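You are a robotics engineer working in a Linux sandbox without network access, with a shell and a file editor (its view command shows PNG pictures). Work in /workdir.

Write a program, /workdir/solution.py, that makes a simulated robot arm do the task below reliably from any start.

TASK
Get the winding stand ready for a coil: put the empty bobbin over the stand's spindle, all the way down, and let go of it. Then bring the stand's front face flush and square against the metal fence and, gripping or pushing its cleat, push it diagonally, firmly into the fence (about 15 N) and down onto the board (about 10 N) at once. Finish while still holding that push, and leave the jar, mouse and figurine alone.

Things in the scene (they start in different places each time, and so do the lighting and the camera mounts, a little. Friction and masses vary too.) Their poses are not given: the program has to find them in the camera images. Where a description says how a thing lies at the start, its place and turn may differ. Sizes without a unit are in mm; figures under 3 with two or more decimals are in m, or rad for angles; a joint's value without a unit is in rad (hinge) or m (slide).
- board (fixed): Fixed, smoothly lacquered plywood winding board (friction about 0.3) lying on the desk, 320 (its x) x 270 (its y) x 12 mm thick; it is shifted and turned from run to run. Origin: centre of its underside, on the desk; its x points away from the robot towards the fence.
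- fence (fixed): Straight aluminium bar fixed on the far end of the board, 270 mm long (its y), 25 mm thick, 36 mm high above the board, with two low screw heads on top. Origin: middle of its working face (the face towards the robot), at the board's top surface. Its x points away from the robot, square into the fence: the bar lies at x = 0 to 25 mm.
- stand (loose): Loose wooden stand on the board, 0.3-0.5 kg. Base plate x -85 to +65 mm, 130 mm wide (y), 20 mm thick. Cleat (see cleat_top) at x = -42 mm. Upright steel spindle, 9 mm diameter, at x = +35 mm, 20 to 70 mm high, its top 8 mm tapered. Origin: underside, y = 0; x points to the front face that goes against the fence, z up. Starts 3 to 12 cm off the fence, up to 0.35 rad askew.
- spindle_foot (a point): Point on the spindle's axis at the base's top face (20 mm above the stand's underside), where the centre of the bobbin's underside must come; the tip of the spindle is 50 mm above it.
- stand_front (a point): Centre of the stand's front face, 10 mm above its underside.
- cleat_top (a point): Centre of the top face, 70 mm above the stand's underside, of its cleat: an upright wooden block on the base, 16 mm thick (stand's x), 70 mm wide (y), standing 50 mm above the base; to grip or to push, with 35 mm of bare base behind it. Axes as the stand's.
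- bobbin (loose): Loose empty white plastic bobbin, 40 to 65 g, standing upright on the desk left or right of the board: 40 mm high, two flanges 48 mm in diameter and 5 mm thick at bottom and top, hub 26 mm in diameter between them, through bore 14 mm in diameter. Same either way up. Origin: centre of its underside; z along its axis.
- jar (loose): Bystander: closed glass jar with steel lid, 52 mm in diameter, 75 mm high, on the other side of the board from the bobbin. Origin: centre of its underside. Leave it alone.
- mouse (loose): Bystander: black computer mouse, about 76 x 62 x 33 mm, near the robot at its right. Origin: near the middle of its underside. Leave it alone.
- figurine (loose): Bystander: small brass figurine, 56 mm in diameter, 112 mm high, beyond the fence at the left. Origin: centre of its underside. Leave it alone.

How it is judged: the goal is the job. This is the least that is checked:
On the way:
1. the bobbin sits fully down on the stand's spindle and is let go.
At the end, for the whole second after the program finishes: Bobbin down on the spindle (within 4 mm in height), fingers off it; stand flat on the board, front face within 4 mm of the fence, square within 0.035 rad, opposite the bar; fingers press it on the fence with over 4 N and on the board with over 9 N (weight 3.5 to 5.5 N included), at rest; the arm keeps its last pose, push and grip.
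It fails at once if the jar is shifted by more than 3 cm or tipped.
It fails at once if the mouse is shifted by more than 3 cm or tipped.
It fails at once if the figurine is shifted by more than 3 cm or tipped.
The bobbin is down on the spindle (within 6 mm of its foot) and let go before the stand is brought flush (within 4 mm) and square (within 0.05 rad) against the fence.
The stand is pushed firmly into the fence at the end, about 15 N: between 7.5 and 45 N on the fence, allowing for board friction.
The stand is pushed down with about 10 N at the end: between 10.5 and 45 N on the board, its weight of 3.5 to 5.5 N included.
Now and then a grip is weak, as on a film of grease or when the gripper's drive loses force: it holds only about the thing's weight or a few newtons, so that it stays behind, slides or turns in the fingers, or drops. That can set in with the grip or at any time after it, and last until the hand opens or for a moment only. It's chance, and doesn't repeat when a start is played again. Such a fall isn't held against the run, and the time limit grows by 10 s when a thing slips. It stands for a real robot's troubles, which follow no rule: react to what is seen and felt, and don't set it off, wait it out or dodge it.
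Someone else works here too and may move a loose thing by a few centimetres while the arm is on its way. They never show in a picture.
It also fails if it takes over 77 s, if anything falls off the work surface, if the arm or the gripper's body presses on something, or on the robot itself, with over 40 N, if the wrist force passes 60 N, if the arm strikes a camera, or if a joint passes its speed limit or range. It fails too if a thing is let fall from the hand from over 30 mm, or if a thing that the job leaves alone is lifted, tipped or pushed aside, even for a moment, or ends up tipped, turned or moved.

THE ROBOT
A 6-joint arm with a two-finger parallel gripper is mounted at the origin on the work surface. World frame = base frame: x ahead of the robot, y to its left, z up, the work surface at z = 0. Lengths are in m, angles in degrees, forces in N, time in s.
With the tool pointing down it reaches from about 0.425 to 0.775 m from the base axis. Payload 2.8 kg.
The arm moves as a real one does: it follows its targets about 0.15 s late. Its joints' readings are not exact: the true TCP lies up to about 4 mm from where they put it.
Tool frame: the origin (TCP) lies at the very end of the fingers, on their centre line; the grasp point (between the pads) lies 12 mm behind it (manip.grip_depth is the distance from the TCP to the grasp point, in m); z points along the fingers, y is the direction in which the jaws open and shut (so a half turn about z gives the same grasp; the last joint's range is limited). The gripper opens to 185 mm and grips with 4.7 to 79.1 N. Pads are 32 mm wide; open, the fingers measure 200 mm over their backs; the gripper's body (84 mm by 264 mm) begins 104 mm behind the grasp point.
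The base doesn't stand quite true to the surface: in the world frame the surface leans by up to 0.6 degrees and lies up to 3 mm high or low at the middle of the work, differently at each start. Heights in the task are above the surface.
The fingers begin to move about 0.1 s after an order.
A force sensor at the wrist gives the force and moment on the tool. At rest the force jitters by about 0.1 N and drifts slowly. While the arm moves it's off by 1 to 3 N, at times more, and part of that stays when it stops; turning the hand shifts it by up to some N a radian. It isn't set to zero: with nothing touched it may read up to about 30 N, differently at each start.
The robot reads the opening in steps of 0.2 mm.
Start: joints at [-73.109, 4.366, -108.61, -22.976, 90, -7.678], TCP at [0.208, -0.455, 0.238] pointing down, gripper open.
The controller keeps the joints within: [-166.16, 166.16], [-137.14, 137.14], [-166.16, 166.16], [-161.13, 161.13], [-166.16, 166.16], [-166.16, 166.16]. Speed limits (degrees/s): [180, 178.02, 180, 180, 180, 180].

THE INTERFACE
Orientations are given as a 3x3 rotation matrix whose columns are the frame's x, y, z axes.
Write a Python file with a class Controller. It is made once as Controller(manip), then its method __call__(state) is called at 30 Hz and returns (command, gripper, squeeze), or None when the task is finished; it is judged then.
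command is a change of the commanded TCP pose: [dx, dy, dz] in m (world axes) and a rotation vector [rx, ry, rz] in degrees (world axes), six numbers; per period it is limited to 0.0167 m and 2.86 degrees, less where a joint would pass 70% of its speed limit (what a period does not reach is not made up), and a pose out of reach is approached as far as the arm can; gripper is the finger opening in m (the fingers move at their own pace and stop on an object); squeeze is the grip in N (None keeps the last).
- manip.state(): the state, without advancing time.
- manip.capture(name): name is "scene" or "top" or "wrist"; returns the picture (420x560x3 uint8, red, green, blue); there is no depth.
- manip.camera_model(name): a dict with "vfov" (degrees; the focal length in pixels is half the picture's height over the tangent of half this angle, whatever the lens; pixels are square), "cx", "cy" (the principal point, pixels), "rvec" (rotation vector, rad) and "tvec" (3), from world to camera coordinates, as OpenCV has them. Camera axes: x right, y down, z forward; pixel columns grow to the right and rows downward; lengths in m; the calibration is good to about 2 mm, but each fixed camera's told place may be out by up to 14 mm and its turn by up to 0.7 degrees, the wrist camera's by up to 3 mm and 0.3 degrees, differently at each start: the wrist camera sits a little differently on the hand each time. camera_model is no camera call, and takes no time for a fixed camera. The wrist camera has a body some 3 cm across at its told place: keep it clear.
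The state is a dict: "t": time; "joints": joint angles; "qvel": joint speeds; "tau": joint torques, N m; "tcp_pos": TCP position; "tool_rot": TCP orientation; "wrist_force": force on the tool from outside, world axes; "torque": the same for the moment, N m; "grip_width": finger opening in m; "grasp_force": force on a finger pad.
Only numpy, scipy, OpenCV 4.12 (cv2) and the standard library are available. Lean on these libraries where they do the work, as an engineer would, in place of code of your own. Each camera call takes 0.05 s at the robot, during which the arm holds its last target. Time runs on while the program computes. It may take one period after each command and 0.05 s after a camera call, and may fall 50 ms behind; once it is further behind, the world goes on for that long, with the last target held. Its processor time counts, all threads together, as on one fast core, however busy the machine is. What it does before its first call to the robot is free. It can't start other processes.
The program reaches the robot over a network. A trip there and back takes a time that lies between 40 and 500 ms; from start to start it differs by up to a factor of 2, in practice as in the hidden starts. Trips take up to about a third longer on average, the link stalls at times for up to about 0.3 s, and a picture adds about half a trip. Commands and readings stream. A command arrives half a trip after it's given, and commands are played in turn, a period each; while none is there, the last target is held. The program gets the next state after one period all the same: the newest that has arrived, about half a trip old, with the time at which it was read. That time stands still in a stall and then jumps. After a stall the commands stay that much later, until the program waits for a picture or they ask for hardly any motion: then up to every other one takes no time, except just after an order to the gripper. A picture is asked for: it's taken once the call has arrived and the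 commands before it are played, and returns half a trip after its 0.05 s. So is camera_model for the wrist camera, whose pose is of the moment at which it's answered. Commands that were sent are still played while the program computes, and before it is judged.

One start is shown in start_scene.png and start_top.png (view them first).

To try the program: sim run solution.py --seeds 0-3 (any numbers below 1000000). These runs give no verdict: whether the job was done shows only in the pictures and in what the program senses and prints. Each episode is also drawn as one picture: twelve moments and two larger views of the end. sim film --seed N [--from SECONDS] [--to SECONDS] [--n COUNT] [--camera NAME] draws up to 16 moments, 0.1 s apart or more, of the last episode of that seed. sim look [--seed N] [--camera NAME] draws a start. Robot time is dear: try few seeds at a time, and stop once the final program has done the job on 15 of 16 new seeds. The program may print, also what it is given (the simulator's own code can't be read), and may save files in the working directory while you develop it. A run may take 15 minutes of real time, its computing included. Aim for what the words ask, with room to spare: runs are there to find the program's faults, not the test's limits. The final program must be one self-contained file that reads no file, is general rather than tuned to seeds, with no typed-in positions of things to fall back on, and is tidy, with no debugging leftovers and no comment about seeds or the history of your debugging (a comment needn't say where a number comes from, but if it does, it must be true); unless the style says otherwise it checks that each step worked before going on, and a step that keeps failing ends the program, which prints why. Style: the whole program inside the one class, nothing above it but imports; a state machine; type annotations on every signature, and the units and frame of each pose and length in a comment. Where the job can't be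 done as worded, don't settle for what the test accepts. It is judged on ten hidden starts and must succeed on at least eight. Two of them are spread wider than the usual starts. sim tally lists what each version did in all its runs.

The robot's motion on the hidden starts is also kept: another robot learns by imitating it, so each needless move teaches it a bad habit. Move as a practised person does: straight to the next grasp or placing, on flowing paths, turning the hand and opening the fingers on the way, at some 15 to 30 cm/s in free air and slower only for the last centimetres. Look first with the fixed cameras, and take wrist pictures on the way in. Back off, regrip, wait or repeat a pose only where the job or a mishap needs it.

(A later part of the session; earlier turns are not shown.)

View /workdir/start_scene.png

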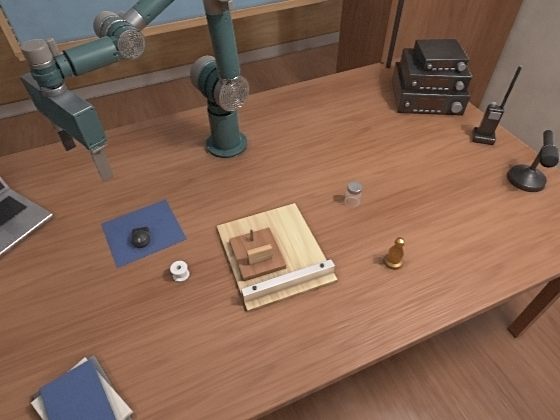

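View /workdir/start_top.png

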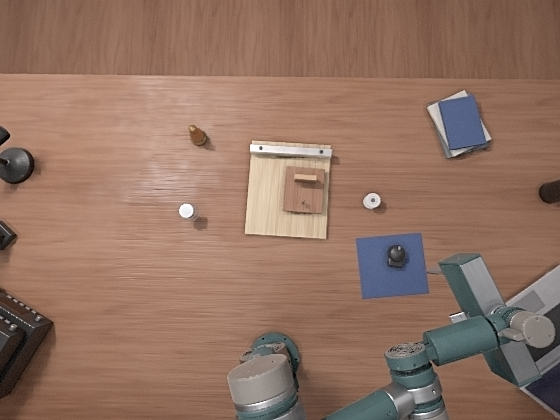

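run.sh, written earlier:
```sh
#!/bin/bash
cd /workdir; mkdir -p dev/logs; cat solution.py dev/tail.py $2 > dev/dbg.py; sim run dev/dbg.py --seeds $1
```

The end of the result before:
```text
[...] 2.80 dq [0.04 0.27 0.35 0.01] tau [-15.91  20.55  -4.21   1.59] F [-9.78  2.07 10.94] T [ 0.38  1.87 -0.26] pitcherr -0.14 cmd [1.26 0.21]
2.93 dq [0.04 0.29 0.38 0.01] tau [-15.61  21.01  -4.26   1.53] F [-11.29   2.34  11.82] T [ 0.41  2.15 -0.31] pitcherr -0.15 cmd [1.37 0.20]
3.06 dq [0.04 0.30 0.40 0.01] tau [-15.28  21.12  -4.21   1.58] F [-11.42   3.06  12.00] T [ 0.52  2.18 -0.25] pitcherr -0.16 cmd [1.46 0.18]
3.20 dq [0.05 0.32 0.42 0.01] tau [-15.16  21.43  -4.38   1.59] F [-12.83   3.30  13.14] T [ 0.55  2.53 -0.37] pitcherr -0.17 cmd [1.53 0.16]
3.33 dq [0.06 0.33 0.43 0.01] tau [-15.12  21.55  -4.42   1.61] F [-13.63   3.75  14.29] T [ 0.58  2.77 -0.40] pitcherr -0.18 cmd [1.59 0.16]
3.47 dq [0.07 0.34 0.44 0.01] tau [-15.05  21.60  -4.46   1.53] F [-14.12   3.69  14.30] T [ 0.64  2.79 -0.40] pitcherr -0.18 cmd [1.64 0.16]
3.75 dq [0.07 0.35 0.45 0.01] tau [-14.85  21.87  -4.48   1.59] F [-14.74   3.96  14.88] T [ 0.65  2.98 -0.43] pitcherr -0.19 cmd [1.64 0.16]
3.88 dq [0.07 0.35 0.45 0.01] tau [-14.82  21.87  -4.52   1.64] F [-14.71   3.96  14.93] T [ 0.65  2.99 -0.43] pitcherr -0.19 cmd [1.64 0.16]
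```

```bash
cd /workdir/dev; python3 - <<'E'
from ld import load
import numpy as np,glob
np.set_printoptions(precision=3,suppress=True)
D=[]
for f in glob.glob('logs/*'):
    for x in load(f[5:13])[0]:
        if x[0]=='tick' and x[1]['tool_rot'][2,2]<-.99999:
            st=x[1];D.append([np.hypot(*st['tcp_pos'][:2]),st['tcp_pos'][2],*st['joints'][1:4]])
D=np.array(D)
for r in(.47,.53,.6):
    m=(abs(D[:,0]-r)<.025)&(D[:,1]<.11);A=np.c_[D[m,:2]*1e3,np.ones(m.sum())]
    J=np.linalg.lstsq(A,D[m,2:4],rcond=None)[0][:2].T; Ji=np.linalg.inv(J)
    print(r,J.ravel(),'J2 only',Ji[:,0]/np.linalg.norm(Ji[:,0]),'J3 only',Ji[:,1]/np.linalg.norm(Ji[:,1]))
E
sed -i 's/c.fit(v,g,\[(c.spool,img,l,v.hidden)\]/c.fit(v,g,(c.spool,img,l,v.hidden)/' t3.py; python3 t3.py 47038930 47324375 48518855 47414912 48357388 46152933 46848217 48991000 50837278 51449592 | cut -c1-100
```

```text
0.47 [ 0.082 -0.19   0.203  0.062] J2 only [ 0.291 -0.957] J3 only [0.919 0.394]
0.53 [ 0.086 -0.157  0.211  0.053] J2 only [ 0.243 -0.97 ] J3 only [0.876 0.482]
0.6 [ 0.101 -0.128  0.23   0.043] J2 only [ 0.184 -0.983] J3 only [0.785 0.619]
47038930 Fz max 19.1 (last 10mm 19.1) lat 7.7 laterr@entry 1.3 standz [12.3 10.2] true held 20.6 hel
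47324375 Fz max 17.3 (last 10mm 17.3) lat 5.5 laterr@entry 0.5 standz [11.1 10.4] true held 21.8 hel
48518855 Fz max 17.4 (last 10mm 17.4) lat 5.5 laterr@entry 1.0 standz [6.8 5.4] true held 22.4 held 
47414912 Fz max 28.4 (last 10mm 28.4) lat 11.4 laterr@entry 0.5 standz [14.  11.6] true held 19.5 he
48357388 Fz max 18.5 (last 10mm 18.5) lat 6.2 laterr@entry 1.7 standz [5.8 7.1] true held 24.0 held 
46152933 Fz max 19.5 (last 10mm 19.5) lat 7.2 laterr@entry 1.4 standz [10.6  9.5] true held 19.7 hel
46848217 Fz max 20.6 (last 10mm 20.6) lat 5.6 laterr@entry 2.1 standz [6.3 7.9] true held 23.4 held 
48991000 Fz max 28.9 (last 10mm 28.9) lat 9.2 laterr@entry 0.5 standz [10.9  9.8] true held 20.6 hel
50837278 Fz max 14.9 (last 10mm 14.9) lat 5.6 laterr@entry 0.6 standz [6.9 6.8] true held 25.0 held 
51449592 Fz max 14.1 (last 10mm 14.1) lat 2.5 laterr@entry 0.5 standz [10.6  9.2] true held 20.5 hel
```

```bash
cd /workdir; PYTHONPATH=dev python3 - <<'E'
from ed import *
between("    def press_stand","    def regrip_cleat",'''    def dock_stand(self) -> State:
        """Set the stand down lightly and slide it forward until it is felt to meet the fence."""
        gap, skew = self.gap_and_skew()
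        start, yaw = self.now["tcp_pos"], self.hand[3] - skew
        drop = min(self.stand[2, 3] - self.fence[2, 3], start[2] - self.grip_height)
        self.zero, landed = self.now["wrist_force"], False   # with the stand hanging: push() is what it passes on
        while self.push()[0] < min(2.0 + 0.4 * abs(self.push()[1]), 5.0):   # more than sliding takes
            moved = self.hand[:3] - start
            left = np.array([gap - moved @ self.fence[:3, 0], drop + moved[2]])   # m, to the fence and the board
            if self.cleat_slid():
                return self.mishap("the fingers slid on the cleat", "regrip_cleat")
            if left[0] < -0.02:
                return self.mishap("the stand did not meet the fence", "regrip_cleat")
            landed = landed or self.push()[1] > 2.0
            rate = np.clip(3.0 * (left - [0.002, 0.0005]), [0.0022 * landed, 0.003], 0.025)
            if landed:
                rate[1] = np.clip((3.0 - self.push()[1]) * 0.00015, -0.002, 0.001)
            yield self.creep(rate, np.clip(yaw - self.hand[3], -0.002, 0.002))
        self.stand[:2, 3] += self.now["tcp_pos"][:2] - start[:2]
        self.stand[2, 3] = self.fence[2, 3]
        yield self.creep(np.array([-0.0003, 0.0]) / self.PERIOD)   # takes back what is still under way
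        return "press_stand"

    def press_stand(self) -> State:
        """Build up the diagonal push, see that the stand is flush and square, and hold."""
        wanted = np.array([self.FENCE_PUSH, self.DOWN_PUSH + self.STAND_WEIGHT])
        start = steady_since = self.now["t"]
        steady_push, checked = np.zeros(2), False
        while not (checked and self.now["t"] > steady_since + 0.5):
            if self.cleat_slid():
                return self.mishap("the fingers slid on the cleat", "regrip_cleat")
            if self.now["t"] > start + 12.0:
                return self.mishap("the push did not settle", "regrip_cleat")
            error = wanted - self.push()
            excess = 3.5 if self.now["t"] < start + 6.0 else 8.0
            settled = np.all((-excess < error) & (error < [2.0, 1.5]))
            if not settled or np.abs(self.push() - steady_push).max() > 2.0:
                steady_since, steady_push = self.now["t"], self.push()
            elif not checked:
                checked = self.track_stand((yield from self.wrist_view()), self.seated_spool(), self.FIXED, 0.015)
                if not checked or np.any(np.abs(self.gap_and_skew()) > [0.007, 0.024]):
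                    return self.mishap("the stand is not flush and square against the fence", "regrip_cleat")
            yield self.creep(np.zeros(2) if settled else self.loading_rate(error))
        return "done"

''')
rep('''            return self.mishap("the fence is not yet in the wrist camera's sight", "line_up_stand")
        return "press_stand"''','''            return self.mishap("the fence is not yet in the wrist camera's sight", "line_up_stand")
        return "dock_stand"''')
rep("            self.press_stand, self.regrip_cleat)}","            self.dock_stand, self.press_stand, self.regrip_cleat)}")
rep('''    def grip(self''','''    def creep(self, rate: np.ndarray, turn: float = 0.0) -> Command:
        """One period's move at a rate (m/s) towards the fence and downwards; none while the link stalls."""
        move = np.r_[(self.fence[:3, 0] * rate[0] - [0, 0, rate[1]]) * self.PERIOD, turn, 0, 0]
        return self.step(self.hand + move * (self.stale < 2))

    def loading_rate(self, error: np.ndarray) -> np.ndarray:
        """Rate (m/s) towards the fence and downwards that makes up what the push lacks (N).

        The arm is stiff and its joints stick, so shoulder and elbow are worked separately: the elbow
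        adds to both parts of the push, and the shoulder trims the downward part.
        """
        elbow = np.clip(0.00013 * error[0], -0.002, 0.001 if error[1] > -3.0 else 0.0)
        lack = error[1] if error[1] < 0 else max(error[1] - 0.8 * max(error[0], 0), 0)
        shoulder = np.clip(0.0003 * lack, -0.004, 0.002)
        return elbow * np.array(self.ELBOW_MOVE) + shoulder * np.array(self.SHOULDER_MOVE)

    def grip(self''')
rep('''    def bobbin_lost''','''    def push(self) -> np.ndarray:
        """Force (N) that the hand exerts towards the fence and downwards."""
        return np.array([-self.force() @ self.fence[:3, 0], self.force()[2]])

    def bobbin_lost''')
rep('''    # ------------------------------------------------------------------ geometry''','''    def cleat_slid(self) -> bool:
        """Whether the fingers have come off the cleat or slid down it."""
        return self.cleat_lost() or self.now["tcp_pos"][2] < self.grip_height - 0.005

    # ------------------------------------------------------------------ geometry''')
rep("    STAND_WEIGHT = 4.5                   # N, with the bobbin\n","""    STAND_WEIGHT = 4.5                   # N, with the bobbin
    SHOULDER_MOVE = (0.24, 0.97)         # forwards and downwards: how the shoulder alone moves the wrist at the board
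    ELBOW_MOVE = (0.88, -0.48)           # the same for the elbow
""")
rep('''        if self.bobbin_lost():
            return self.mishap("the bobbin slipped from the fingers at the spindle"''','''        yield self.step(self.raised(self.hand, min(self.now["tcp_pos"][2] - self.hand[2], 0.012)))   # press no further
        if self.bobbin_lost():
            return self.mishap("the bobbin slipped from the fingers at the spindle"''')
rep("(0.0015, 0.0235)","(0.001, 0.0235)")
save()
E
sed -i "s/x\[2\]=='press_stand' and t0/x[2]=='dock_stand' and t0/" dev/press.py; for s in 17 18 22 24; do dev/run.sh $s | grep -v -e drawn -e "1 run"; done;  K="47038930 47324375 48518855 48357388"; python3 dev/press.py $K; (cd dev; python3 t3.py $K | cut -c1-100)
```

View /workdir/z1.png

```text
seed 17: ran (26.17 s, 0.21 s of it while the program computed)
  peaks (forces smoothed over 0.04 s; joint_speed as a share of its limit): {'wrist_N': 19.24, 'joint_speed': 0.25}
  printed:
    key 47038930
    hold fwd 14.6..15.0 down 13.5..13.8 gap -2.1 skew 0.37
    survey@0.0 reach_bobbin@0.3 grasp_bobbin@4.5 carry_bobbin@5.8 thread_bobbin@8.1 reach_cleat@10.6 grasp_cleat@11.9 turn_stand@13.2 line_up_stand@13.7 dock_stand@14.1 press_stand@17.6
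seed 18: ran (26.59 s, 0.1 s of it while the program computed)
  peaks (forces smoothed over 0.04 s; joint_speed as a share of its limit): {'wrist_N': 34.59, 'joint_speed': 0.44}; upsets: ['bobbin was moved 35 mm at 3.7 s']
  printed:
    key 47324375
    hold fwd 23.9..24.2 down 13.1..13.5 gap -0.7 skew 0.21
    survey@0.0 reach_bobbin@0.3 grasp_bobbin@4.8 carry_bobbin@6.0 thread_bobbin@8.0 reach_cleat@10.2 grasp_cleat@11.3 turn_stand@12.6 line_up_stand@14.2 dock_stand@14.6 press_stand@16.4
seed 22: ran (21.47 s, 0.21 s of it while the program computed)
  peaks (forces smoothed over 0.04 s; joint_speed as a share of its limit): {'wrist_N': 19.44, 'joint_speed': 0.33}
  printed:
    key 48518855
    hold fwd 16.8..17.0 down 14.0..14.2 gap -3.1 skew -0.28
    survey@0.0 reach_bobbin@0.3 grasp_bobbin@4.0 carry_bobbin@5.5 thread_bobbin@7.7 reach_cleat@10.0 grasp_cleat@11.4 turn_stand@12.6 line_up_stand@13.3 dock_stand@13.7 press_stand@16.7
seed 24: ran (28.18 s, 0.21 s of it while the program computed)
  peaks (forces smoothed over 0.04 s; joint_speed as a share of its limit): {'wrist_N': 32.7, 'joint_speed': 0.44}; upsets: ['bobbin was moved 35 mm at 1.2 s']
  printed:
    key 48357388
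    hold fwd 20.9..21.3 down 13.5..13.8 gap -1.9 skew 0.38
    survey@0.0 reach_bobbin@0.3 grasp_bobbin@2.6 carry_bobbin@4.1 thread_bobbin@6.5 reach_cleat@9.1 grasp_cleat@10.4 turn_stand@11.6 line_up_stand@13.1 dock_stand@13.5 press_stand@16.2
47038930 Fz max 16.3 (last 10mm 16.3) lat 5.5 laterr@entry 1.3 standz [12.3 10.3] true held 21.7 hel
47324375 Fz max 14.8 (last 10mm 14.8) lat 4.4 laterr@entry 0.6 standz [11.  10.1] true held 25.0 hel
48518855 Fz max 15.5 (last 10mm 15.5) lat 4.8 laterr@entry 1.2 standz [6.8 5.4] true held 23.8 held 
48357388 Fz max 18.4 (last 10mm 18.4) lat 5.6 laterr@entry 1.3 standz [5.7 7. ] true held 22.6 held
```

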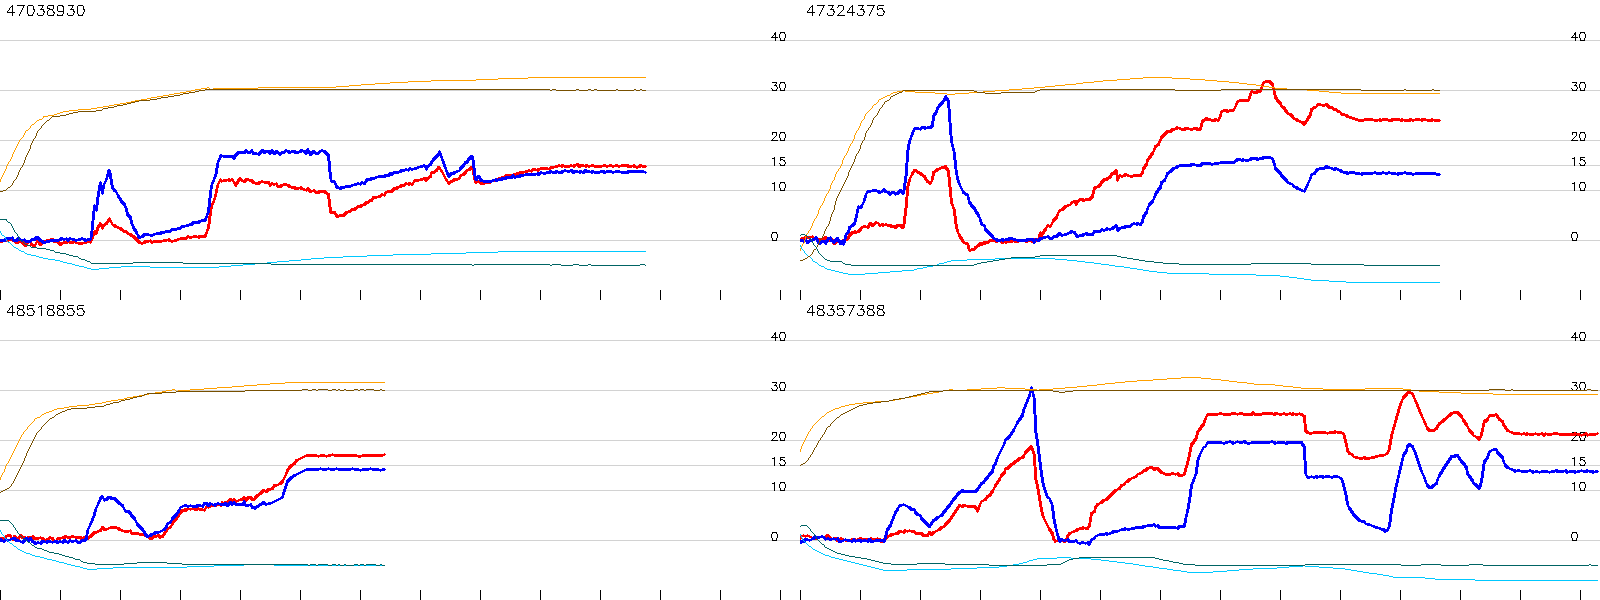

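```bash
cd /workdir; PYTHONPATH=dev python3 - <<'E'
from ed import *
between("    def creep(","    def grip(",'''    def creep(self, ahead: float, down: float, lean: float = 0.0, turn: float = 0.0) -> Command:
        """One period's move, or none while the link stalls.

        The rates are towards the fence and downwards (m/s), tipping away from the robot and about z (rad/s).
        """
        plane = self.hand[3] - np.radians(self.now["joints"][0])
        rates = np.r_[self.fence[:3, 0] * ahead - [0, 0, down], turn, lean * np.cos(plane), lean * np.sin(plane)]
        return self.step(self.hand + rates * self.PERIOD * (self.stale < 2))

    def load(self, lack: np.ndarray) -> Command:
        """One period's move that makes up what the push lacks (N, towards the fence and downwards).

        The arm is stiff and its joints stick. So the elbow builds up the push, and its downward part
        is trimmed by the shoulder alone, without a wrist move that would dig the stand's nose in.
        """
        elbow = np.clip(0.00015 * lack[0], -0.002, 0.001)
        shoulder = np.clip(0.0002 * lack[1], -0.002, 0.0005 if lack[0] > 3.0 else 0.0015)
        return self.creep(*(elbow * np.array(self.ELBOW_MOVE) + shoulder * np.array(self.SHOULDER_MOVE)))

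''')
between("    SHOULDER_MOVE","\n    def __init__","""    ELBOW_MOVE = (1.0, -0.5, 0.0)        # ahead (m), down (m), lean (rad): the TCP's move when the elbow opens
    SHOULDER_MOVE = (-0.5, 1.0, 2.3)     # the same when the shoulder lowers the whole arm
""")
rep("self.creep(np.zeros(2) if settled else self.loading_rate(error))","self.step(self.hand) if settled else self.load(error)")
rep("self.creep(rate, np.clip(yaw - self.hand[3], -0.002, 0.002))","self.creep(*rate, turn=np.clip((yaw - self.hand[3]) / self.PERIOD, -0.06, 0.06))")
rep("        yield self.creep(np.array([-0.0003, 0.0]) / self.PERIOD)   # takes back what is still under way\n","")
rep("(left - [0.002, 0.0005])","(left - [0.003, 0.0015])")
rep("self.DOWN_PUSH + self.STAND_WEIGHT])","self.DOWN_PUSH + self.STAND_WEIGHT + 0.5])")
rep("(error < [2.0, 1.5])","(error < 2.0)")
save()
E
for s in 17 18 22 24; do dev/run.sh $s | grep -v -e drawn -e "1 run"; done;  K="47038930 47324375 48518855 48357388"; python3 dev/press.py $K
```

View /workdir/z1.png

```text
seed 17: ran (24.0 s, 0.2 s of it while the program computed)
  peaks (forces smoothed over 0.04 s; joint_speed as a share of its limit): {'wrist_N': 25.45, 'joint_speed': 0.25}
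  printed:
    key 47038930
    hold fwd 15.4..15.7 down 16.3..16.7 gap -2.1 skew 0.38
    survey@0.0 reach_bobbin@0.3 grasp_bobbin@4.5 carry_bobbin@5.8 thread_bobbin@8.1 reach_cleat@10.8 grasp_cleat@12.0 turn_stand@13.3 line_up_stand@13.8 dock_stand@14.2 press_stand@18.6
seed 18: ran (24.45 s, 0.15 s of it while the program computed)
  peaks (forces smoothed over 0.04 s; joint_speed as a share of its limit): {'wrist_N': 25.98, 'joint_speed': 0.44}; upsets: ['bobbin was moved 35 mm at 3.7 s']
  printed:
    key 47324375
    hold fwd 14.7..15.2 down 14.4..14.7 gap -0.5 skew 0.33
    survey@0.0 reach_bobbin@0.3 grasp_bobbin@4.8 carry_bobbin@6.0 thread_bobbin@8.0 reach_cleat@10.2 grasp_cleat@11.4 turn_stand@12.6 line_up_stand@14.2 dock_stand@14.6 press_stand@16.8
seed 22: ran (21.1 s, 0.21 s of it while the program computed)
  peaks (forces smoothed over 0.04 s; joint_speed as a share of its limit): {'wrist_N': 20.75, 'joint_speed': 0.33}
  printed:
    key 48518855
    hold fwd 15.7..16.0 down 17.6..18.0 gap -2.7 skew 0.08
    survey@0.0 reach_bobbin@0.3 grasp_bobbin@4.0 carry_bobbin@5.5 thread_bobbin@7.7 reach_cleat@9.8 grasp_cleat@11.1 turn_stand@12.3 line_up_stand@13.0 dock_stand@13.4 press_stand@17.3
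seed 24: ran (23.13 s, 0.16 s of it while the program computed)
  peaks (forces smoothed over 0.04 s; joint_speed as a share of its limit): {'wrist_N': 27.68, 'joint_speed': 0.44}; upsets: ['bobbin was moved 35 mm at 1.2 s']
  printed:
    key 48357388
    hold fwd 16.0..16.5 down 16.8..17.3 gap -1.8 skew 0.34
    survey@0.0 reach_bobbin@0.3 grasp_bobbin@2.6 carry_bobbin@4.1 thread_bobbin@6.5 reach_cleat@8.9 grasp_cleat@10.1 turn_stand@11.3 line_up_stand@12.9 dock_stand@13.3 press_stand@16.8
```

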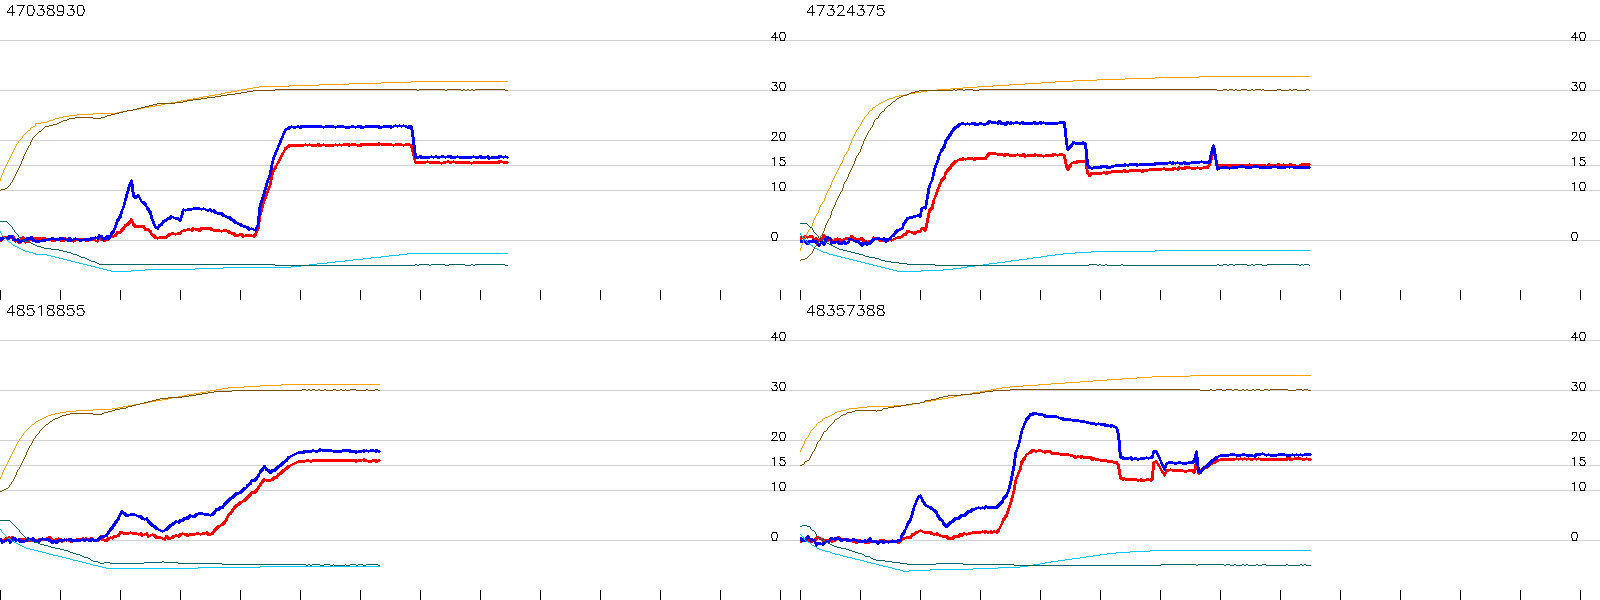

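```bash
cd /workdir/dev; cat > t9.py <<'E'
from ld import load
import numpy as np,glob,sys
for f in sorted(glob.glob('logs/*')):
    cur=None;ev=[]
    for x in load(f[5:13])[0]:
        if x[0]=='state': cur=x[2];t0=x[1]
        else:
            g=x[1]['grasp_force']; lim={'carry_bobbin':8,'thread_bobbin':6,'turn_stand':35,'line_up_stand':35,'dock_stand':35,'press_stand':35}.get(cur)
            if lim and g<lim and x[5]==0: ev.append((cur,round(x[1]['t']-t0,2),round(g,1),round(x[1]['grip_width']*1e3,1)))
    if ev: print(f[5:13],len(ev),ev[:2],ev[-1])
E
python3 t9.py; sim tally | tail -5; sed -n 95,215p ../solution.py
```

```text
47003046 1 [('turn_stand', 0.43, 29.7, 15.9)] ('turn_stand', 0.43, 29.7, 15.9)
47406160 67 [('carry_bobbin', 0.1, 7.7, 46.7), ('carry_bobbin', 0.13, 7.5, 46.7)] ('carry_bobbin', 2.3, 7.5, 46.7)
48518855 2 [('carry_bobbin', 0.53, 6.1, 46.7), ('carry_bobbin', 0.56, 4.1, 46.7)] ('carry_bobbin', 0.56, 4.1, 46.7)
48916891 5 [('carry_bobbin', 0.28, 5.6, 46.7), ('carry_bobbin', 0.3, 5.2, 46.7)] ('carry_bobbin', 0.4, 0.0, 44.1)
48991000 7 [('turn_stand', 0.07, 27.0, 15.9), ('turn_stand', 0.1, 24.6, 15.9)] ('turn_stand', 0.27, 23.9, 15.9)
49596007 12 [('carry_bobbin', 0.03, 5.9, 46.7), ('carry_bobbin', 0.07, 1.9, 46.7)] ('carry_bobbin', 0.4, 0.0, 44.4)
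50284833 2 [('carry_bobbin', 2.23, 4.5, 46.7), ('carry_bobbin', 2.27, 3.4, 46.7)] ('carry_bobbin', 2.27, 3.4, 46.7)
50830876 6 [('turn_stand', 0.1, 28.2, 15.9), ('turn_stand', 0.13, 26.7, 15.9)] ('turn_stand', 0.27, 26.2, 15.9)
51449592 2 [('carry_bobbin', 0.27, 7.3, 46.7), ('carry_bobbin', 0.3, 5.6, 46.7)] ('carry_bobbin', 0.3, 5.6, 46.7)
version 7, dev/dbg.py: 10 runs, on seeds 7-16; peak wrist force 40 N, highest fall 0 mm, largest shift of a thing to be left alone 0 mm
version 8, dev/dbg.py: 14 runs, on seeds 9,17-29; peak wrist force 44 N, highest fall 0 mm, largest shift of a thing to be left alone 0 mm
version 9, dev/dbg.py: 4 runs, on seeds 17-18,22,24; peak wrist force 35 N, highest fall 0 mm, largest shift of a thing to be left alone 0 mm
version 10, dev/dbg.py: 4 runs, on seeds 17-18,22,24; peak wrist force 28 N, highest fall 0 mm, largest shift of a thing to be left alone 0 mm
The program as it stands hasn't run.
            self.survey, self.reach_bobbin, self.grasp_bobbin, self.carry_bobbin, self.thread_bobbin,
            self.recover_bobbin, self.reach_cleat, self.grasp_cleat, self.turn_stand, self.line_up_stand,
            self.dock_stand, self.press_stand, self.regrip_cleat)}
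        name = "survey"
        while name != "done":
            self.tries[name] += 1
            if self.tries[name] > self.MAX_TRIES:
                print(f"Giving up at {name} after {self.MAX_TRIES} tries: {self.trouble}")
                return
            name = yield from states[name]()

    def mishap(self, what: str, next_state: str) -> str:
        """Report a step that did not work and name the state that deals with it."""
        self.trouble = what
        print(f"{self.now['t']:.1f} s: {what}")
        return next_state

    def survey(self) -> State:
        """Find fence, stand and bobbin with the overhead camera."""
        self.lens = self.manip.camera_model("wrist")
        view = self.top_view()
        self.mount = np.linalg.inv(self.tool()) @ self.camera_pose(self.lens)
        self.hand = np.r_[self.now["tcp_pos"], self.heading(self.tool()), 0, 0]
        self.opening = self.now["grip_width"]
        yield self.step(self.hand)
        if not self.find_fence(view):
            return self.mishap("the board and its fence are not to be seen", "survey")
        if not self.find_stand(view):
            return self.mishap("the stand is not to be seen", "survey")
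        bobbin = self.find_bobbin(view, self.fence @ self.frame([-0.12, 0, -0.012]), (0.35, 0.65))
        if bobbin is None:
            return self.mishap("the bobbin is not to be seen", "survey")
        self.bobbin = bobbin
        flat, grid = self.plan_view(view, view.clutter, self.fence @ self.frame([-0.12, 0, 0.025]), (0.35, 0.65), 0.006)
        rows, columns = np.nonzero(flat)
        points = self.apply(grid, np.c_[columns, rows, 0 * rows])
        self.bystanders = points[np.linalg.norm(points[:, :2] - bobbin[:2, 3], axis=1) > 0.035]
        return "reach_bobbin"

    def reach_bobbin(self) -> State:
        """Bring the open hand in over the bobbin and take a closer look at it."""
        self.opening = self.BOBBIN_OPENING
        yield from self.fly(self.bobbin[:3, 3] + [0, 0, 0.075], self.bobbin_yaw(), 0.14)
        view = yield from self.wrist_view()
        bobbin = self.find_bobbin(view, self.bobbin, (0.09, 0.09))
        if bobbin is None:
            return self.mishap("the bobbin is not where it was", "recover_bobbin")
        self.bobbin = bobbin
        return "grasp_bobbin"

    def grasp_bobbin(self) -> State:
        """Take the bobbin by its top flange."""
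        if not (yield from self.descend(self.bobbin[:3, 3] + [0, 0, self.BOBBIN_GRIP], self.bobbin_yaw(), 0.026)):
            return self.mishap("a finger met something on the way to the bobbin", "recover_bobbin")
        yield from self.grip(0.0, 14.0)
        if self.bobbin_lost():
            return self.mishap("the fingers missed the bobbin", "recover_bobbin")
        self.held = np.linalg.inv(self.tool()) @ self.frame(self.bobbin[:3, 3], self.hand[3])
        self.held[1, 3] = 0.0
        return "carry_bobbin"

    def carry_bobbin(self) -> State:
        """Carry the bobbin to just above the spindle and see both in one picture."""
        hover = self.apply(self.stand, self.SPINDLE_FOOT) + [0, 0, 0.072 + self.held[2, 3] + self.lookout]
        self.squeeze = 14.0
        if not (yield from self.fly(hover, self.cleat_yaws()[0], hover[2] + 0.012, self.bobbin_lost)):
            return self.mishap("the bobbin slipped from the fingers", "recover_bobbin")
        view = yield from self.wrist_view()
        bobbin, share = self.fit(view, self.tool() @ self.held, (self.spool, view.grey, 0.04, view.hidden),
                                 (0.005, 0.005, 0.001, 0.03, 0.01, self.FIXED), (12, 5, 2, 2))
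        if self.bobbin_lost():
            return self.mishap("the bobbin slipped from the fingers", "recover_bobbin")
        if share < 0.4:
            return self.mishap("the bobbin is not to be made out in the fingers", "carry_bobbin")
        self.bobbin, self.held = bobbin, np.linalg.inv(self.tool()) @ bobbin
        if not self.track_stand(view, [self.apply(bobbin, part) for part in self.spool], 0.002, 0.07):
            return self.mishap("the stand is not to be seen under the bobbin", "carry_bobbin")
        return "thread_bobbin"

    def thread_bobbin(self) -> State:
        """Lower the bobbin over the spindle until it meets the base, and let go."""
        def blocked() -> bool:
            return self.bobbin_lost() or self.force()[2] > 3.0 + 20 * self.speed

        underside = self.hand_rotation(self.hand).apply(self.held[:3, 3])   # m, world, from the TCP
        seated = np.r_[self.apply(self.stand, self.SPINDLE_FOOT) - underside, self.hand[3:]]
        self.zero, self.squeeze = self.now["wrist_force"], 9.0   # a light hold lets the bobbin give way
        heights = [0.066, 0.058, 0.040]
        entered = yield from self.follow(self.curve([self.hand] + [self.raised(seated, h) for h in heights]),
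                                         0.05, 0.05, blocked)
        if entered and (yield from self.follow([self.hand, self.raised(seated, 0.004)], 0.10, 0.012, blocked)):
            yield from self.follow([self.hand, self.raised(seated, -0.008)], 0.012, 0.0, blocked)
        yield self.step(self.raised(self.hand, min(self.now["tcp_pos"][2] - self.hand[2], 0.012)))   # press no further
        if self.bobbin_lost():
            return self.mishap("the bobbin slipped from the fingers at the spindle", "recover_bobbin")
        if self.now["tcp_pos"][2] > seated[2] + 0.015:
            return self.mishap("the bobbin caught on the spindle", "carry_bobbin")
        yield from self.grip(0.064, 20.0)
        return "reach_cleat"

    def recover_bobbin(self) -> State:
        """Open the hand and find out where the bobbin has come to rest."""
        self.opening = self.BOBBIN_OPENING
        yield from self.pause(0.3)
        if self.hand[2] < 0.10:
            yield from self.follow([self.hand, self.raised(self.hand, 0.10 - self.hand[2])], 0.2)
        yield from self.grip(self.BOBBIN_OPENING, 20.0)
        view = yield from self.wrist_view()
        bobbin = self.find_bobbin(view, self.frame([*self.hand[:2], 0]), (0.25, 0.25))
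        if bobbin is None:
            yield from self.pause(1.0)
            self.top_view()
            yield from self.wrist_view()
            return self.mishap("lost", "done")
        self.bobbin = bobbin
        if np.linalg.norm(self.apply(self.stand, self.SPINDLE_FOOT)[:2] - bobbin[:2, 3]) < 0.012:
            return "reach_cleat"
        return "grasp_bobbin" if np.linalg.norm(self.hand[:2] - bobbin[:2, 3]) < 0.03 else "reach_bobbin"

    def reach_cleat(self) -> State:
        """Move over the cleat; check on the way in that the bobbin is down on the spindle."""
```

```bash
cd /workdir; cat > dev/inj_tilt.py <<'E'

_B2 = Controller
class Controller(_B2):
    def reach_bobbin(s):
        s.opening=.076
        b=-0.6; p=np.array([.55*np.cos(b),.55*np.sin(b),.14])
        for yaw in (b-.2-np.pi/2, b-.2+np.pi/2):
            yield from s.fly(p,yaw,.14)
            yield from s.follow([s.hand,np.r_[p[:2],.07,yaw,-.92,0]],.15)
            yield from s.pause(1.0)
            print(s.now['t'],s.now['joints'].round(0),(s.now['tcp_pos']-s.hand[:3]).round(3),s.now['tool_rot'][:,0].round(2))
            yield from s.follow([s.hand,np.r_[p,yaw,0,0]],.15)
        return 'done'
E
dev/run.sh 3 dev/inj_tilt.py
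```

```text
seed 3: ran (12.21 s, 0.11 s of it while the program computed)
  peaks (forces smoothed over 0.04 s; joint_speed as a share of its limit): {'wrist_N': 1.69, 'joint_speed': 0.43}
  printed:
    key 47406160
    4.0667 [-20.  42. -91. -14.  44. 128.] [ 0.    -0.     0.001] [-0.43 -0.42  0.8 ]
    9.8 [ -65.   35. -114.  -36.  139. -119.] [ 0.    -0.     0.001] [0.43 0.42 0.8 ]
    survey@0.0 reach_bobbin@0.3
seed 3 drawn, picture: /workdir/pics/film_76_3.png
1 run
```

```bash
cd /workdir; sim film --seed 3 --from 4 --to 9.7 --n 2; sim film --seed 3 --from 4 --to 9.7 --n 2 --camera top; ls -t pics | head -3
```

View /workdir/pics/film_76_3.png

```text
picture: /workdir/pics/part_0_3.png
picture: /workdir/pics/part_1_3.png
part_1_3.png
part_0_3.png
film_76_3.png
```

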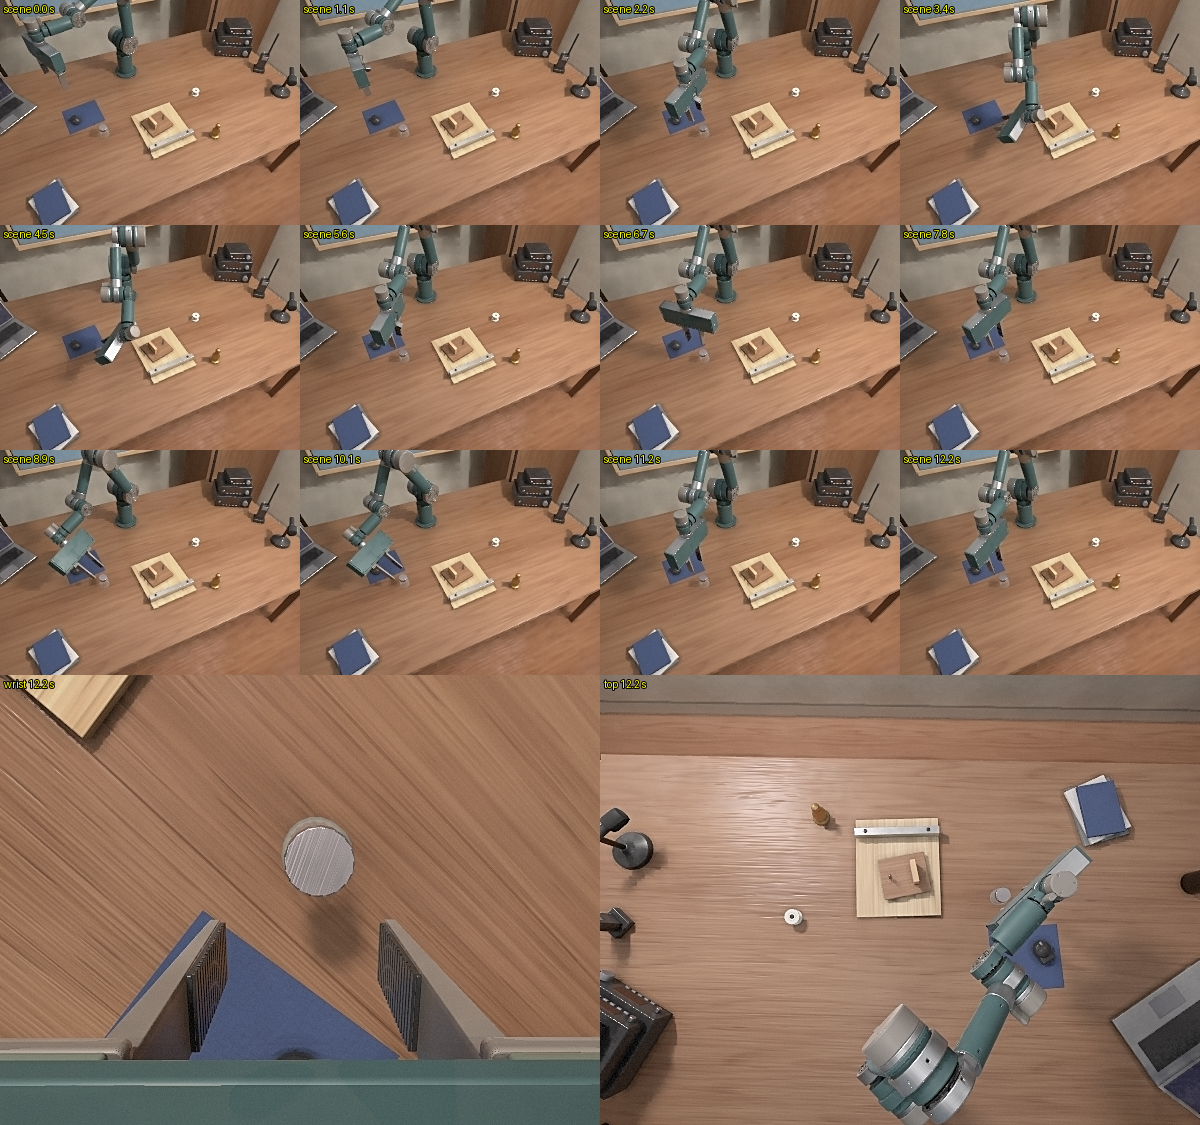

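```bash
cd /workdir; PYTHONPATH=dev python3 - <<'E'
from ed import *
between("        self.bobbin = bobbin\n        flat, grid","    def thread_bobbin",'''        self.bobbin, self.home = bobbin, bobbin[:3, 3]
        self.find_bystanders(view)
        return "reach_bobbin"

    def reach_bobbin(self) -> State:
        """Bring the open hand in over the bobbin and take a closer look at it."""
        self.opening = self.BOBBIN_OPENING
        grasp, _ = self.bobbin_grasp()
        hover = self.raised(grasp, 0.055)
        yield from self.fly(hover, max(0.14, hover[2] + 0.02))
        view = yield from self.wrist_view()
        if not self.track_bobbin(view, self.bobbin[:3, 3], 0.09):
            return self.mishap("the bobbin is not where it was", "recover_bobbin")
        return "grasp_bobbin"

    def grasp_bobbin(self) -> State:
        """Take the bobbin by one flange: the top one if it is standing."""
        grasp, room = self.bobbin_grasp()
        if room < 0.002:
            return self.mishap("there is no room for the fingers beside the bobbin", "recover_bobbin")
        if not (yield from self.descend(grasp, 0.026)):
            return self.mishap("a finger met something on the way to the bobbin", "recover_bobbin")
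        yield from self.grip(0.0, self.BOBBIN_SQUEEZE)
        if self.bobbin_lost():
            return self.mishap("the fingers missed the bobbin", "recover_bobbin")
        if self.bobbin_lying():
            return "right_bobbin"
        self.held = np.linalg.inv(self.tool()) @ self.frame(self.bobbin[:3, 3], self.hand[3])
        self.held[1, 3], self.doubtful = 0.0, False
        return "carry_bobbin"

    def carry_bobbin(self) -> State:
        """Carry the bobbin to just above the spindle and see both in one picture."""
        def dropped() -> bool:
            self.doubtful = self.doubtful or self.now["grasp_force"] < self.BOBBIN_SQUEEZE / 2
            return self.bobbin_lost()

        self.squeeze = self.BOBBIN_SQUEEZE
        foot = np.r_[self.apply(self.stand, self.SPINDLE_FOOT), self.cleat_yaws()[0], 0, 0]
        hover = self.raised(foot, 0.072 + self.held[2, 3] + self.lookout)
        if not (yield from self.fly(hover, hover[2] + 0.012, dropped)):
            return self.mishap("the bobbin slipped from the fingers", "recover_bobbin")
        view = yield from self.wrist_view()
        if dropped():
            return self.mishap("the bobbin slipped from the fingers", "recover_bobbin")
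        slack = 5 if self.doubtful else 1
        bobbin, share = self.fit(view, self.tool() @ self.held, self.bobbin_model(view),
                                 (0.005, 0.005, 0.001 * slack, 0.03, 0.01 * slack, self.FIXED), (14, 5, 2, 2))
        if share < 0.4:
            self.doubtful = True
            return self.mishap("the bobbin is not to be made out in the fingers", "carry_bobbin")
        self.held = np.linalg.inv(self.tool()) @ bobbin
        if not self.track_stand(view, [self.apply(bobbin, part) for part in self.spool], 0.002, 0.07):
            return self.mishap("the stand is not to be seen under the bobbin", "carry_bobbin")
        return "thread_bobbin"

''')
rep('''            return self.mishap("the bobbin caught on the spindle"''','''            self.doubtful = True
            return self.mishap("the bobbin caught on the spindle"''')
between("    def recover_bobbin","    def reach_cleat",'''    def recover_bobbin(self) -> State:
        """Open the hand and find out where the bobbin has come to rest, from higher up each time it is not seen."""
        self.opening = self.BOBBIN_OPENING
        yield from self.pause(0.3)
        height = max(self.floor_under(self.hand[:3]) + 0.095 + self.lookout, self.hand[2])
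        yield from self.fly(np.r_[self.hand[:2], height, self.hand[3], 0, 0], height)
        yield from self.grip(self.BOBBIN_OPENING, self.squeeze)
        view = yield from self.wrist_view()
        if not self.track_bobbin(view, self.hand[:3], 0.4):
            self.lookout = min(self.lookout + 0.1, 0.2)
            return self.mishap("the bobbin is not to be seen", "recover_bobbin")
        self.lookout = 0.0
        off_spindle = np.linalg.norm(self.apply(self.stand, self.SPINDLE_FOOT)[:2] - self.bobbin[:2, 3])
        if off_spindle < 0.012 and not self.bobbin_lying():
            return "reach_cleat"
        below = np.all(np.abs(self.hand[:3] - self.bobbin[:3, 3]) < [0.02, 0.02, 0.12])
        return "grasp_bobbin" if below and not self.bobbin_lying() else "reach_bobbin"

    def right_bobbin(self) -> State:
        """Take a fallen bobbin back to where it stood, and tilt it until it rocks onto its free flange."""
        def landed() -> bool:
            return self.bobbin_lost() or self.force()[2] > 3.0

        bearing = np.arctan2(self.home[1], self.home[0])
        side = np.sign(self.apply(np.linalg.inv(self.fence), self.home)[1])   # the hand leans away from the board
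        release = np.r_[self.home[:2], self.floor_under(self.home) + 0.041, bearing - side * np.pi / 2, -0.92, 0]
        self.squeeze = 30.0
        if not (yield from self.fly(self.raised(release, 0.012), 0.15, self.bobbin_lost)):
            return self.mishap("the bobbin slipped from the fingers", "recover_bobbin")
        yield from self.settle()
        self.zero = self.now["wrist_force"]
        yield from self.follow([self.hand, self.raised(release, -0.008)], 0.012, 0.0, landed)
        yield self.ease_off()
        return "recover_bobbin"

''')
rep('''        yield self.step(self.raised(self.hand, min(self.now["tcp_pos"][2] - self.hand[2], 0.012)))   # press no further
''','''        yield self.ease_off()
''')
rep('''    def creep(self''','''    def ease_off(self) -> Command:
        """Take back the part of a descent that the arm has yet to make."""
        return self.step(self.raised(self.hand, np.clip(self.now["tcp_pos"][2] - self.hand[2], 0, 0.016)))

    def creep(self''')
rep("            self.recover_bobbin, self.reach_cleat, self.grasp_cleat, self.turn_stand, self.line_up_stand,\n            self.dock_stand, self.press_stand, self.regrip_cleat)}",
    "            self.reach_cleat, self.grasp_cleat, self.turn_stand, self.line_up_stand, self.dock_stand,\n            self.press_stand, self.recover_bobbin, self.right_bobbin, self.regrip_cleat)}")
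rep('''        hover = self.apply(self.stand, self.CLEAT_GRIP) + [0, 0, 0.056 + self.lookout]
        yield from self.fly(hover, self.cleat_yaws()[0], hover[2] + 0.008, narrow)''','''        hover = self.raised(self.cleat_grasp(), 0.056 + self.lookout)
        yield from self.fly(hover, hover[2] + 0.008, narrow)''')
rep("self.descend(self.apply(self.stand, self.CLEAT_GRIP), self.cleat_yaws()[0], 0.044)","self.descend(self.cleat_grasp(), 0.044)")
rep("    def held_stand",'''    def cleat_grasp(self) -> np.ndarray:
        """Hand pose (world) for taking the cleat."""
        return np.r_[self.apply(self.stand, self.CLEAT_GRIP), self.cleat_yaws()[0], 0, 0]

    def held_stand''')
between("    def bobbin_yaw","    def stand_path",'''    def bobbin_lying(self) -> bool:
        """Whether the bobbin was last seen on its side."""
        return self.bobbin[2, 2] < 0.5

    def floor_under(self, point: np.ndarray) -> float:
        """Height (m, world) of what is under a world point: the stand's base, the board or the desk."""
        for pose, box in ((self.stand, self.base), (self.fence, self.board)):
            local = self.apply(np.linalg.inv(pose), point)
            if np.all((box[0] < local)[:2] & (local < box[-1])[:2]):
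                return pose[2, 3] + box[-1, 2]
        return self.fence[2, 3] + self.board[0, 2]

    def bobbin_grasp(self) -> tuple[np.ndarray, float]:
        """Hand pose (world) for taking the bobbin, and the room (m) it leaves the fingers.

        Room comes first; then the least turning, now and on the way to the spindle.
        """
        wanted, bearing = self.cleat_yaws()[0], np.arctan2(self.bobbin[1, 3], self.bobbin[0, 3])
        if self.bobbin_lying():   # either flange, with the other one away from the camera
            centre, axis = self.apply(self.bobbin, [0, 0, 0.020]), self.bobbin[:3, 2]
            grasps = [np.r_[centre + 0.0175 * end - [0, 0, 0.009], np.arctan2(end[1], end[0]) + 2 * np.pi * laps, 0, 0]
                      for end in (axis, -axis) for laps in (-1, 0, 1)]
        else:
            grasps = [np.r_[self.bobbin[:3, 3] + [0, 0, self.BOBBIN_GRIP], wanted + turn, 0, 0]
                      for turn in np.radians(np.arange(-120, 121, 10))]
        grasps = [grasp for grasp in grasps if abs(grasp[3] - bearing) < 2.5]
        spindle = self.box((0.031, 0.039), (-0.004, 0.004), (0.020, 0.070))
        points = np.vstack([self.bystanders, self.apply(self.fence, self.top_points(self.bar)),
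                            *(self.apply(self.stand, self.top_points(p)) for p in (self.base, self.cleat, spindle))])
        points = points[points[:, 2] > grasps[0][2] - 0.006]
        rooms = []
        for grasp in grasps:
            local = np.abs(self.apply(np.linalg.inv(self.frame(grasp[:3], grasp[3])), points)[:, :2])
            beyond = np.abs(local - [0, self.BOBBIN_OPENING / 2 + 0.006]) - [0.016, 0.006]
            rooms.append(np.linalg.norm(np.maximum(beyond, 0), axis=1).min(initial=0.02))
        yaws = np.array(grasps)[:, 3]
        best = np.argmin(1.2 * np.abs(yaws - wanted) + np.abs(yaws - self.hand[3]) - 250 * np.array(rooms))
        return grasps[best], rooms[best]

''')
between("    def fly(","        knots = [start]",'''    def fly(self, goal: np.ndarray, height: float, stop: Optional[Callable[[], bool]] = None) -> Motion:
        """Arc over to a hand pose, crossing at no less than this height (m, world) and coming in from above."""
        start, over = self.hand, self.raised(goal, max(height - goal[2], 0))
''')
rep("self.curve(knots + [over, end])","self.curve(knots + [over, goal])")
rep("2 + int(np.ceil(distance / 0.2)) + 1)","3 + int(np.ceil(distance / 0.2)))")
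between("    def descend(","    def ease_off",'''    def descend(self, goal: np.ndarray, lined_up: float) -> Motion:
        """Come down on a hand pose, in line with it from lined_up (m) above; False if something is met."""
        def bumped() -> bool:
            return self.force()[2] > 8.0

        self.zero = self.now["wrist_force"]
        height = self.hand[2] - goal[2]
        straight = min(height, lined_up)
        knots = [self.hand, self.raised(goal, (height + straight) / 2), self.raised(goal, 0.75 * straight), goal]
        if (yield from self.follow(self.curve(knots), 0.10, 0.0, bumped)):
            return True
        yield self.ease_off()
        return False

''')
rep('''            yield from self.pause(self.PERIOD)

    def follow(''','''            yield from self.pause(self.PERIOD)
        if self.now["t"] >= deadline:   # the pose was out of reach: go on from where the arm is
            self.hand = np.r_[self.now["tcp_pos"], self.hand[3:]]

    def follow(''')
between("    def find_bobbin","    def bobbin_seated",'''    def find_bystanders(self, view: View) -> None:
        """Note where an overhead picture shows the mouse and the figurine."""
        flat, grid = self.plan_view(view, view.clutter, self.fence @ self.frame([-0.12, 0, 0.025]), (0.35, 0.65), 0.006)
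        rows, columns = np.nonzero(cv2.morphologyEx(flat, cv2.MORPH_OPEN, np.ones((3, 3))))
        points = self.apply(grid, np.c_[columns, rows, 0 * rows])
        self.bystanders = points[np.linalg.norm(points[:, :2] - self.home[:2], axis=1) > 0.035]

    def bobbin_model(self, view: View) -> tuple:
        """The bobbin as fit() wants it."""
        return self.spool, view.grey, 0.04, view.hidden

    def find_upright(self, view: View, guess: np.ndarray, half: Sequence[float]) -> Optional[np.ndarray]:
        """World pose of a standing bobbin, a white ring round a dark bore, within half (m) of the guess."""
        cell = 0.0025
        flat, grid = self.plan_view(view, np.where(view.hidden, np.float32(255), view.white),
                                    guess @ self.frame([0, 0, 0.040]), half, cell)
        radius = np.hypot(*np.mgrid[-8:9, -8:9]) * cell
        ring = cv2.erode(flat, ((radius > 0.014) & (radius < 0.018)).astype(np.uint8), borderValue=0)
        _, score, _, place = cv2.minMaxLoc(ring - cv2.blur(flat, (3, 3)))
        bobbin, share = self.fit(view, self.frame(self.apply(grid, [*place, -0.040])), self.bobbin_model(view),
                                 (0.005, 0.005, 0.001, *[self.FIXED] * 3), (6, 2))
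        return bobbin if score > 12 and share > 0.6 else None

    def find_lying(self, view: View, floor: np.ndarray) -> Optional[np.ndarray]:
        """World pose of a bobbin on its side, if one lies about over this point (m, world)."""
        on_side = self.frame([-0.020, 0, 0.024])
        on_side[:3, :3] = Rotation.from_euler("y", np.pi / 2).as_matrix()
        fits = [self.fit(view, self.frame(floor, yaw) @ on_side, self.bobbin_model(view),
                         (0.0005, 0.01, 0.01, 0.3, self.FIXED, self.FIXED), (14, 6, 3, 2))
                for yaw in np.radians(np.arange(0, 180, 30))]
        bobbin, share = fits[np.argmax([share for _, share in fits])]
        return bobbin if share > 0.7 else None

    def track_bobbin(self, view: View, near: np.ndarray, half: float) -> bool:
        """Update the bobbin's pose from a wrist picture, trying the grey patches within half (m) of a world point."""
        hidden = self.cover(view, [self.apply(self.fence, self.bar_top)], 10)
        flat, grid = self.plan_view(view, np.where(hidden, np.float32(0), view.grey),
                                    self.frame([*near[:2], self.floor_under(near) + 0.025]), (half, half), 0.002)
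        patches = cv2.morphologyEx((flat > 0.78).astype(np.uint8), cv2.MORPH_OPEN, np.ones((7, 7)))
        _, _, stats, centres = cv2.connectedComponentsWithStats(patches)
        places = self.apply(grid, np.c_[centres, np.zeros(len(centres))])[1:][stats[1:, cv2.CC_STAT_AREA] > 120]
        for place in places[np.argsort(np.linalg.norm(places - near, axis=1))][:4]:
            floor = np.r_[place[:2], self.floor_under(place)]
            bobbin = self.find_upright(view, self.frame(floor), (0.06, 0.06))
            if bobbin is None:
                bobbin = self.find_lying(view, floor)
            if bobbin is not None:
                self.bobbin = bobbin
                return True
        return False

''')
rep("self.find_bobbin(view, self.fence @","self.find_upright(view, self.fence @")
rep("self.fit(view, foot, (self.spool, view.grey, 0.04, view.hidden),","self.fit(view, foot, self.bobbin_model(view),")
rep("    CLEAT_OPENING =","    BOBBIN_SQUEEZE = 14.0                # N\n    CLEAT_OPENING =")
rep("        self.bystanders = np.zeros","        self.doubtful = False                          # whether the bobbin may have shifted in the fingers\n        self.home = np.zeros(3)                        # m, world: where the bobbin first stood\n        self.bystanders = np.zeros")
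rep("MAX_TRIES = 5 ","MAX_TRIES = 6 ")
save()
E
sed -i 's/c.find_bobbin/c.find_upright/' dev/t1.py
cat > dev/t10.py <<'E'
from ld import load
import numpy as np,sys,cv2,glob,time
sys.path.insert(0,'..'); cv2.setNumThreads(1)
from solution import Controller
np.set_printoptions(precision=1,suppress=True,linewidth=200)
for key in [f[5:13] for f in sorted(glob.glob('logs/*'))]:
    L,P,F=load(key)
    for j,p in enumerate(P):
        if p['state'] not in('reach_bobbin','recover_bobbin') or not p['hand']: continue
        c=Controller(None);c.board=p['board'];c.fence=p['fence'];c.stand=p['stand'];v=c.make_view(p['im'],p['lens'],p['cam'],p['hand'])
        t=time.process_time();ok=c.track_bobbin(v,p['bobbin'][:3,3],.09 if p['state'][2]=='a' else .4);t=time.process_time()-t
        c.hand=p['cmd']; old=[x for x in F if x[0]==j][-1][2]
        c0=Controller(None);c0.board=c.board;c0.fence=c.fence;c0.stand=c.stand;c0.home=p['bobbin'][:3,3];q=P[0];c0.find_bystanders(c0.make_view(q['im'],q['lens'],q['cam'],[]));c.bystanders=c0.bystanders
        g,room=c.bobbin_grasp()
        print(key,p['state'][:5],ok,c.bobbin_lying(),(c.bobbin[:3,3]-old[:3,3])*1e3,'%.3f'%t,'room %.0f dyaw %.0f'%(room*1e3,np.degrees(g[3]-c.cleat_yaws()[0])),len(c.bystanders))
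E
cd dev; python3 t10.py; python3 t1.py | grep -c "True True True"
```

```text
46152933 reach True False [-0.  0. -0.] 0.007 room 20 dyaw 0 305
46848217 reach True False [-0.  0. -0.] 0.006 room 20 dyaw 0 175
46946824 reach True False [-0.  0. -0.] 0.005 room 20 dyaw 0 454
47003046 reach True False [-0.  -0.  -0.1] 0.005 room 20 dyaw 0 208
47038930 reach True False [ 0.  0. -0.] 0.006 room 20 dyaw 0 130
47324375 reach True False [-0.  0. -0.] 0.005 room 20 dyaw 0 179
47414912 reach True False [-0.  0. -0.] 0.005 room 20 dyaw 0 65
47814195 reach True False [-0.  0. -0.] 0.005 room 20 dyaw 0 238
47963111 reach True False [ 0.   0.  -0.1] 0.006 room 20 dyaw 0 315
47993607 reach True False [-0.  0. -0.] 0.005 room 20 dyaw 0 238
48051882 reach True False [-0.  0.  0.] 0.005 room 20 dyaw 0 150
48248987 reach True False [0.5 0.7 3.1] 0.006 room 20 dyaw 0 229
48357388 reach True False [-0.  -0.  -0.1] 0.006 room 20 dyaw 0 443
48453394 reach True False [ 0.2 -0.2  1.4] 0.006 room 20 dyaw 0 11
48518855 reach True False [ 0.  0. -0.] 0.005 room 20 dyaw 0 213
48916891 reach True False [ 0.  0. -0.] 0.006 room 20 dyaw 0 299
48916891 recov True False [ 0.  -0.   0.1] 0.006 room 20 dyaw 0 299
48916891 reach True False [ 0.1  0.3 -0.9] 0.006 room 20 dyaw 0 299
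48987198 reach True False [0.3 0.7 2.4] 0.006 room 20 dyaw 0 313
48991000 reach True False [-0.   0.  -0.1] 0.005 room 20 dyaw 0 328
49089517 reach True False [-0. -0. -0.] 0.006 room 20 dyaw 0 312
49173938 reach True False [ 0.  0. -0.] 0.005 room 20 dyaw 0 316
49563092 reach True False [ 0.5 -0.1  1.4] 0.005 room 20 dyaw 0 305
49596007 reach True False [ 0. -0. -0.] 0.006 room 20 dyaw 0 184
49596007 recov True False [-0. -0.  0.] 0.006 room 20 dyaw 0 184
49596007 reach True False [ 0.   0.2 -0.8] 0.005 room 20 dyaw 0 184
49783568 reach True False [ 0.2 -0.1  0.6] 0.005 room 20 dyaw 0 70
49863496 reach True False [ 2.7 -0.9  8.3] 0.006 room 20 dyaw 0 105
50067950 reach True False [-0.  -0.  -0.1] 0.006 room 20 dyaw 0 125
50284833 reach True False [-0.4 -0.9  3.2] 0.005 room 20 dyaw 0 80
50830876 reach True False [-0.  0. -0.] 0.006 room 20 dyaw 0 433
50837278 reach True False [-0. -0. -0.] 0.005 room 20 dyaw 0 81
51449592 reach True False [-0. -0. -0.] 0.006 room 20 dyaw 0 136
30
```

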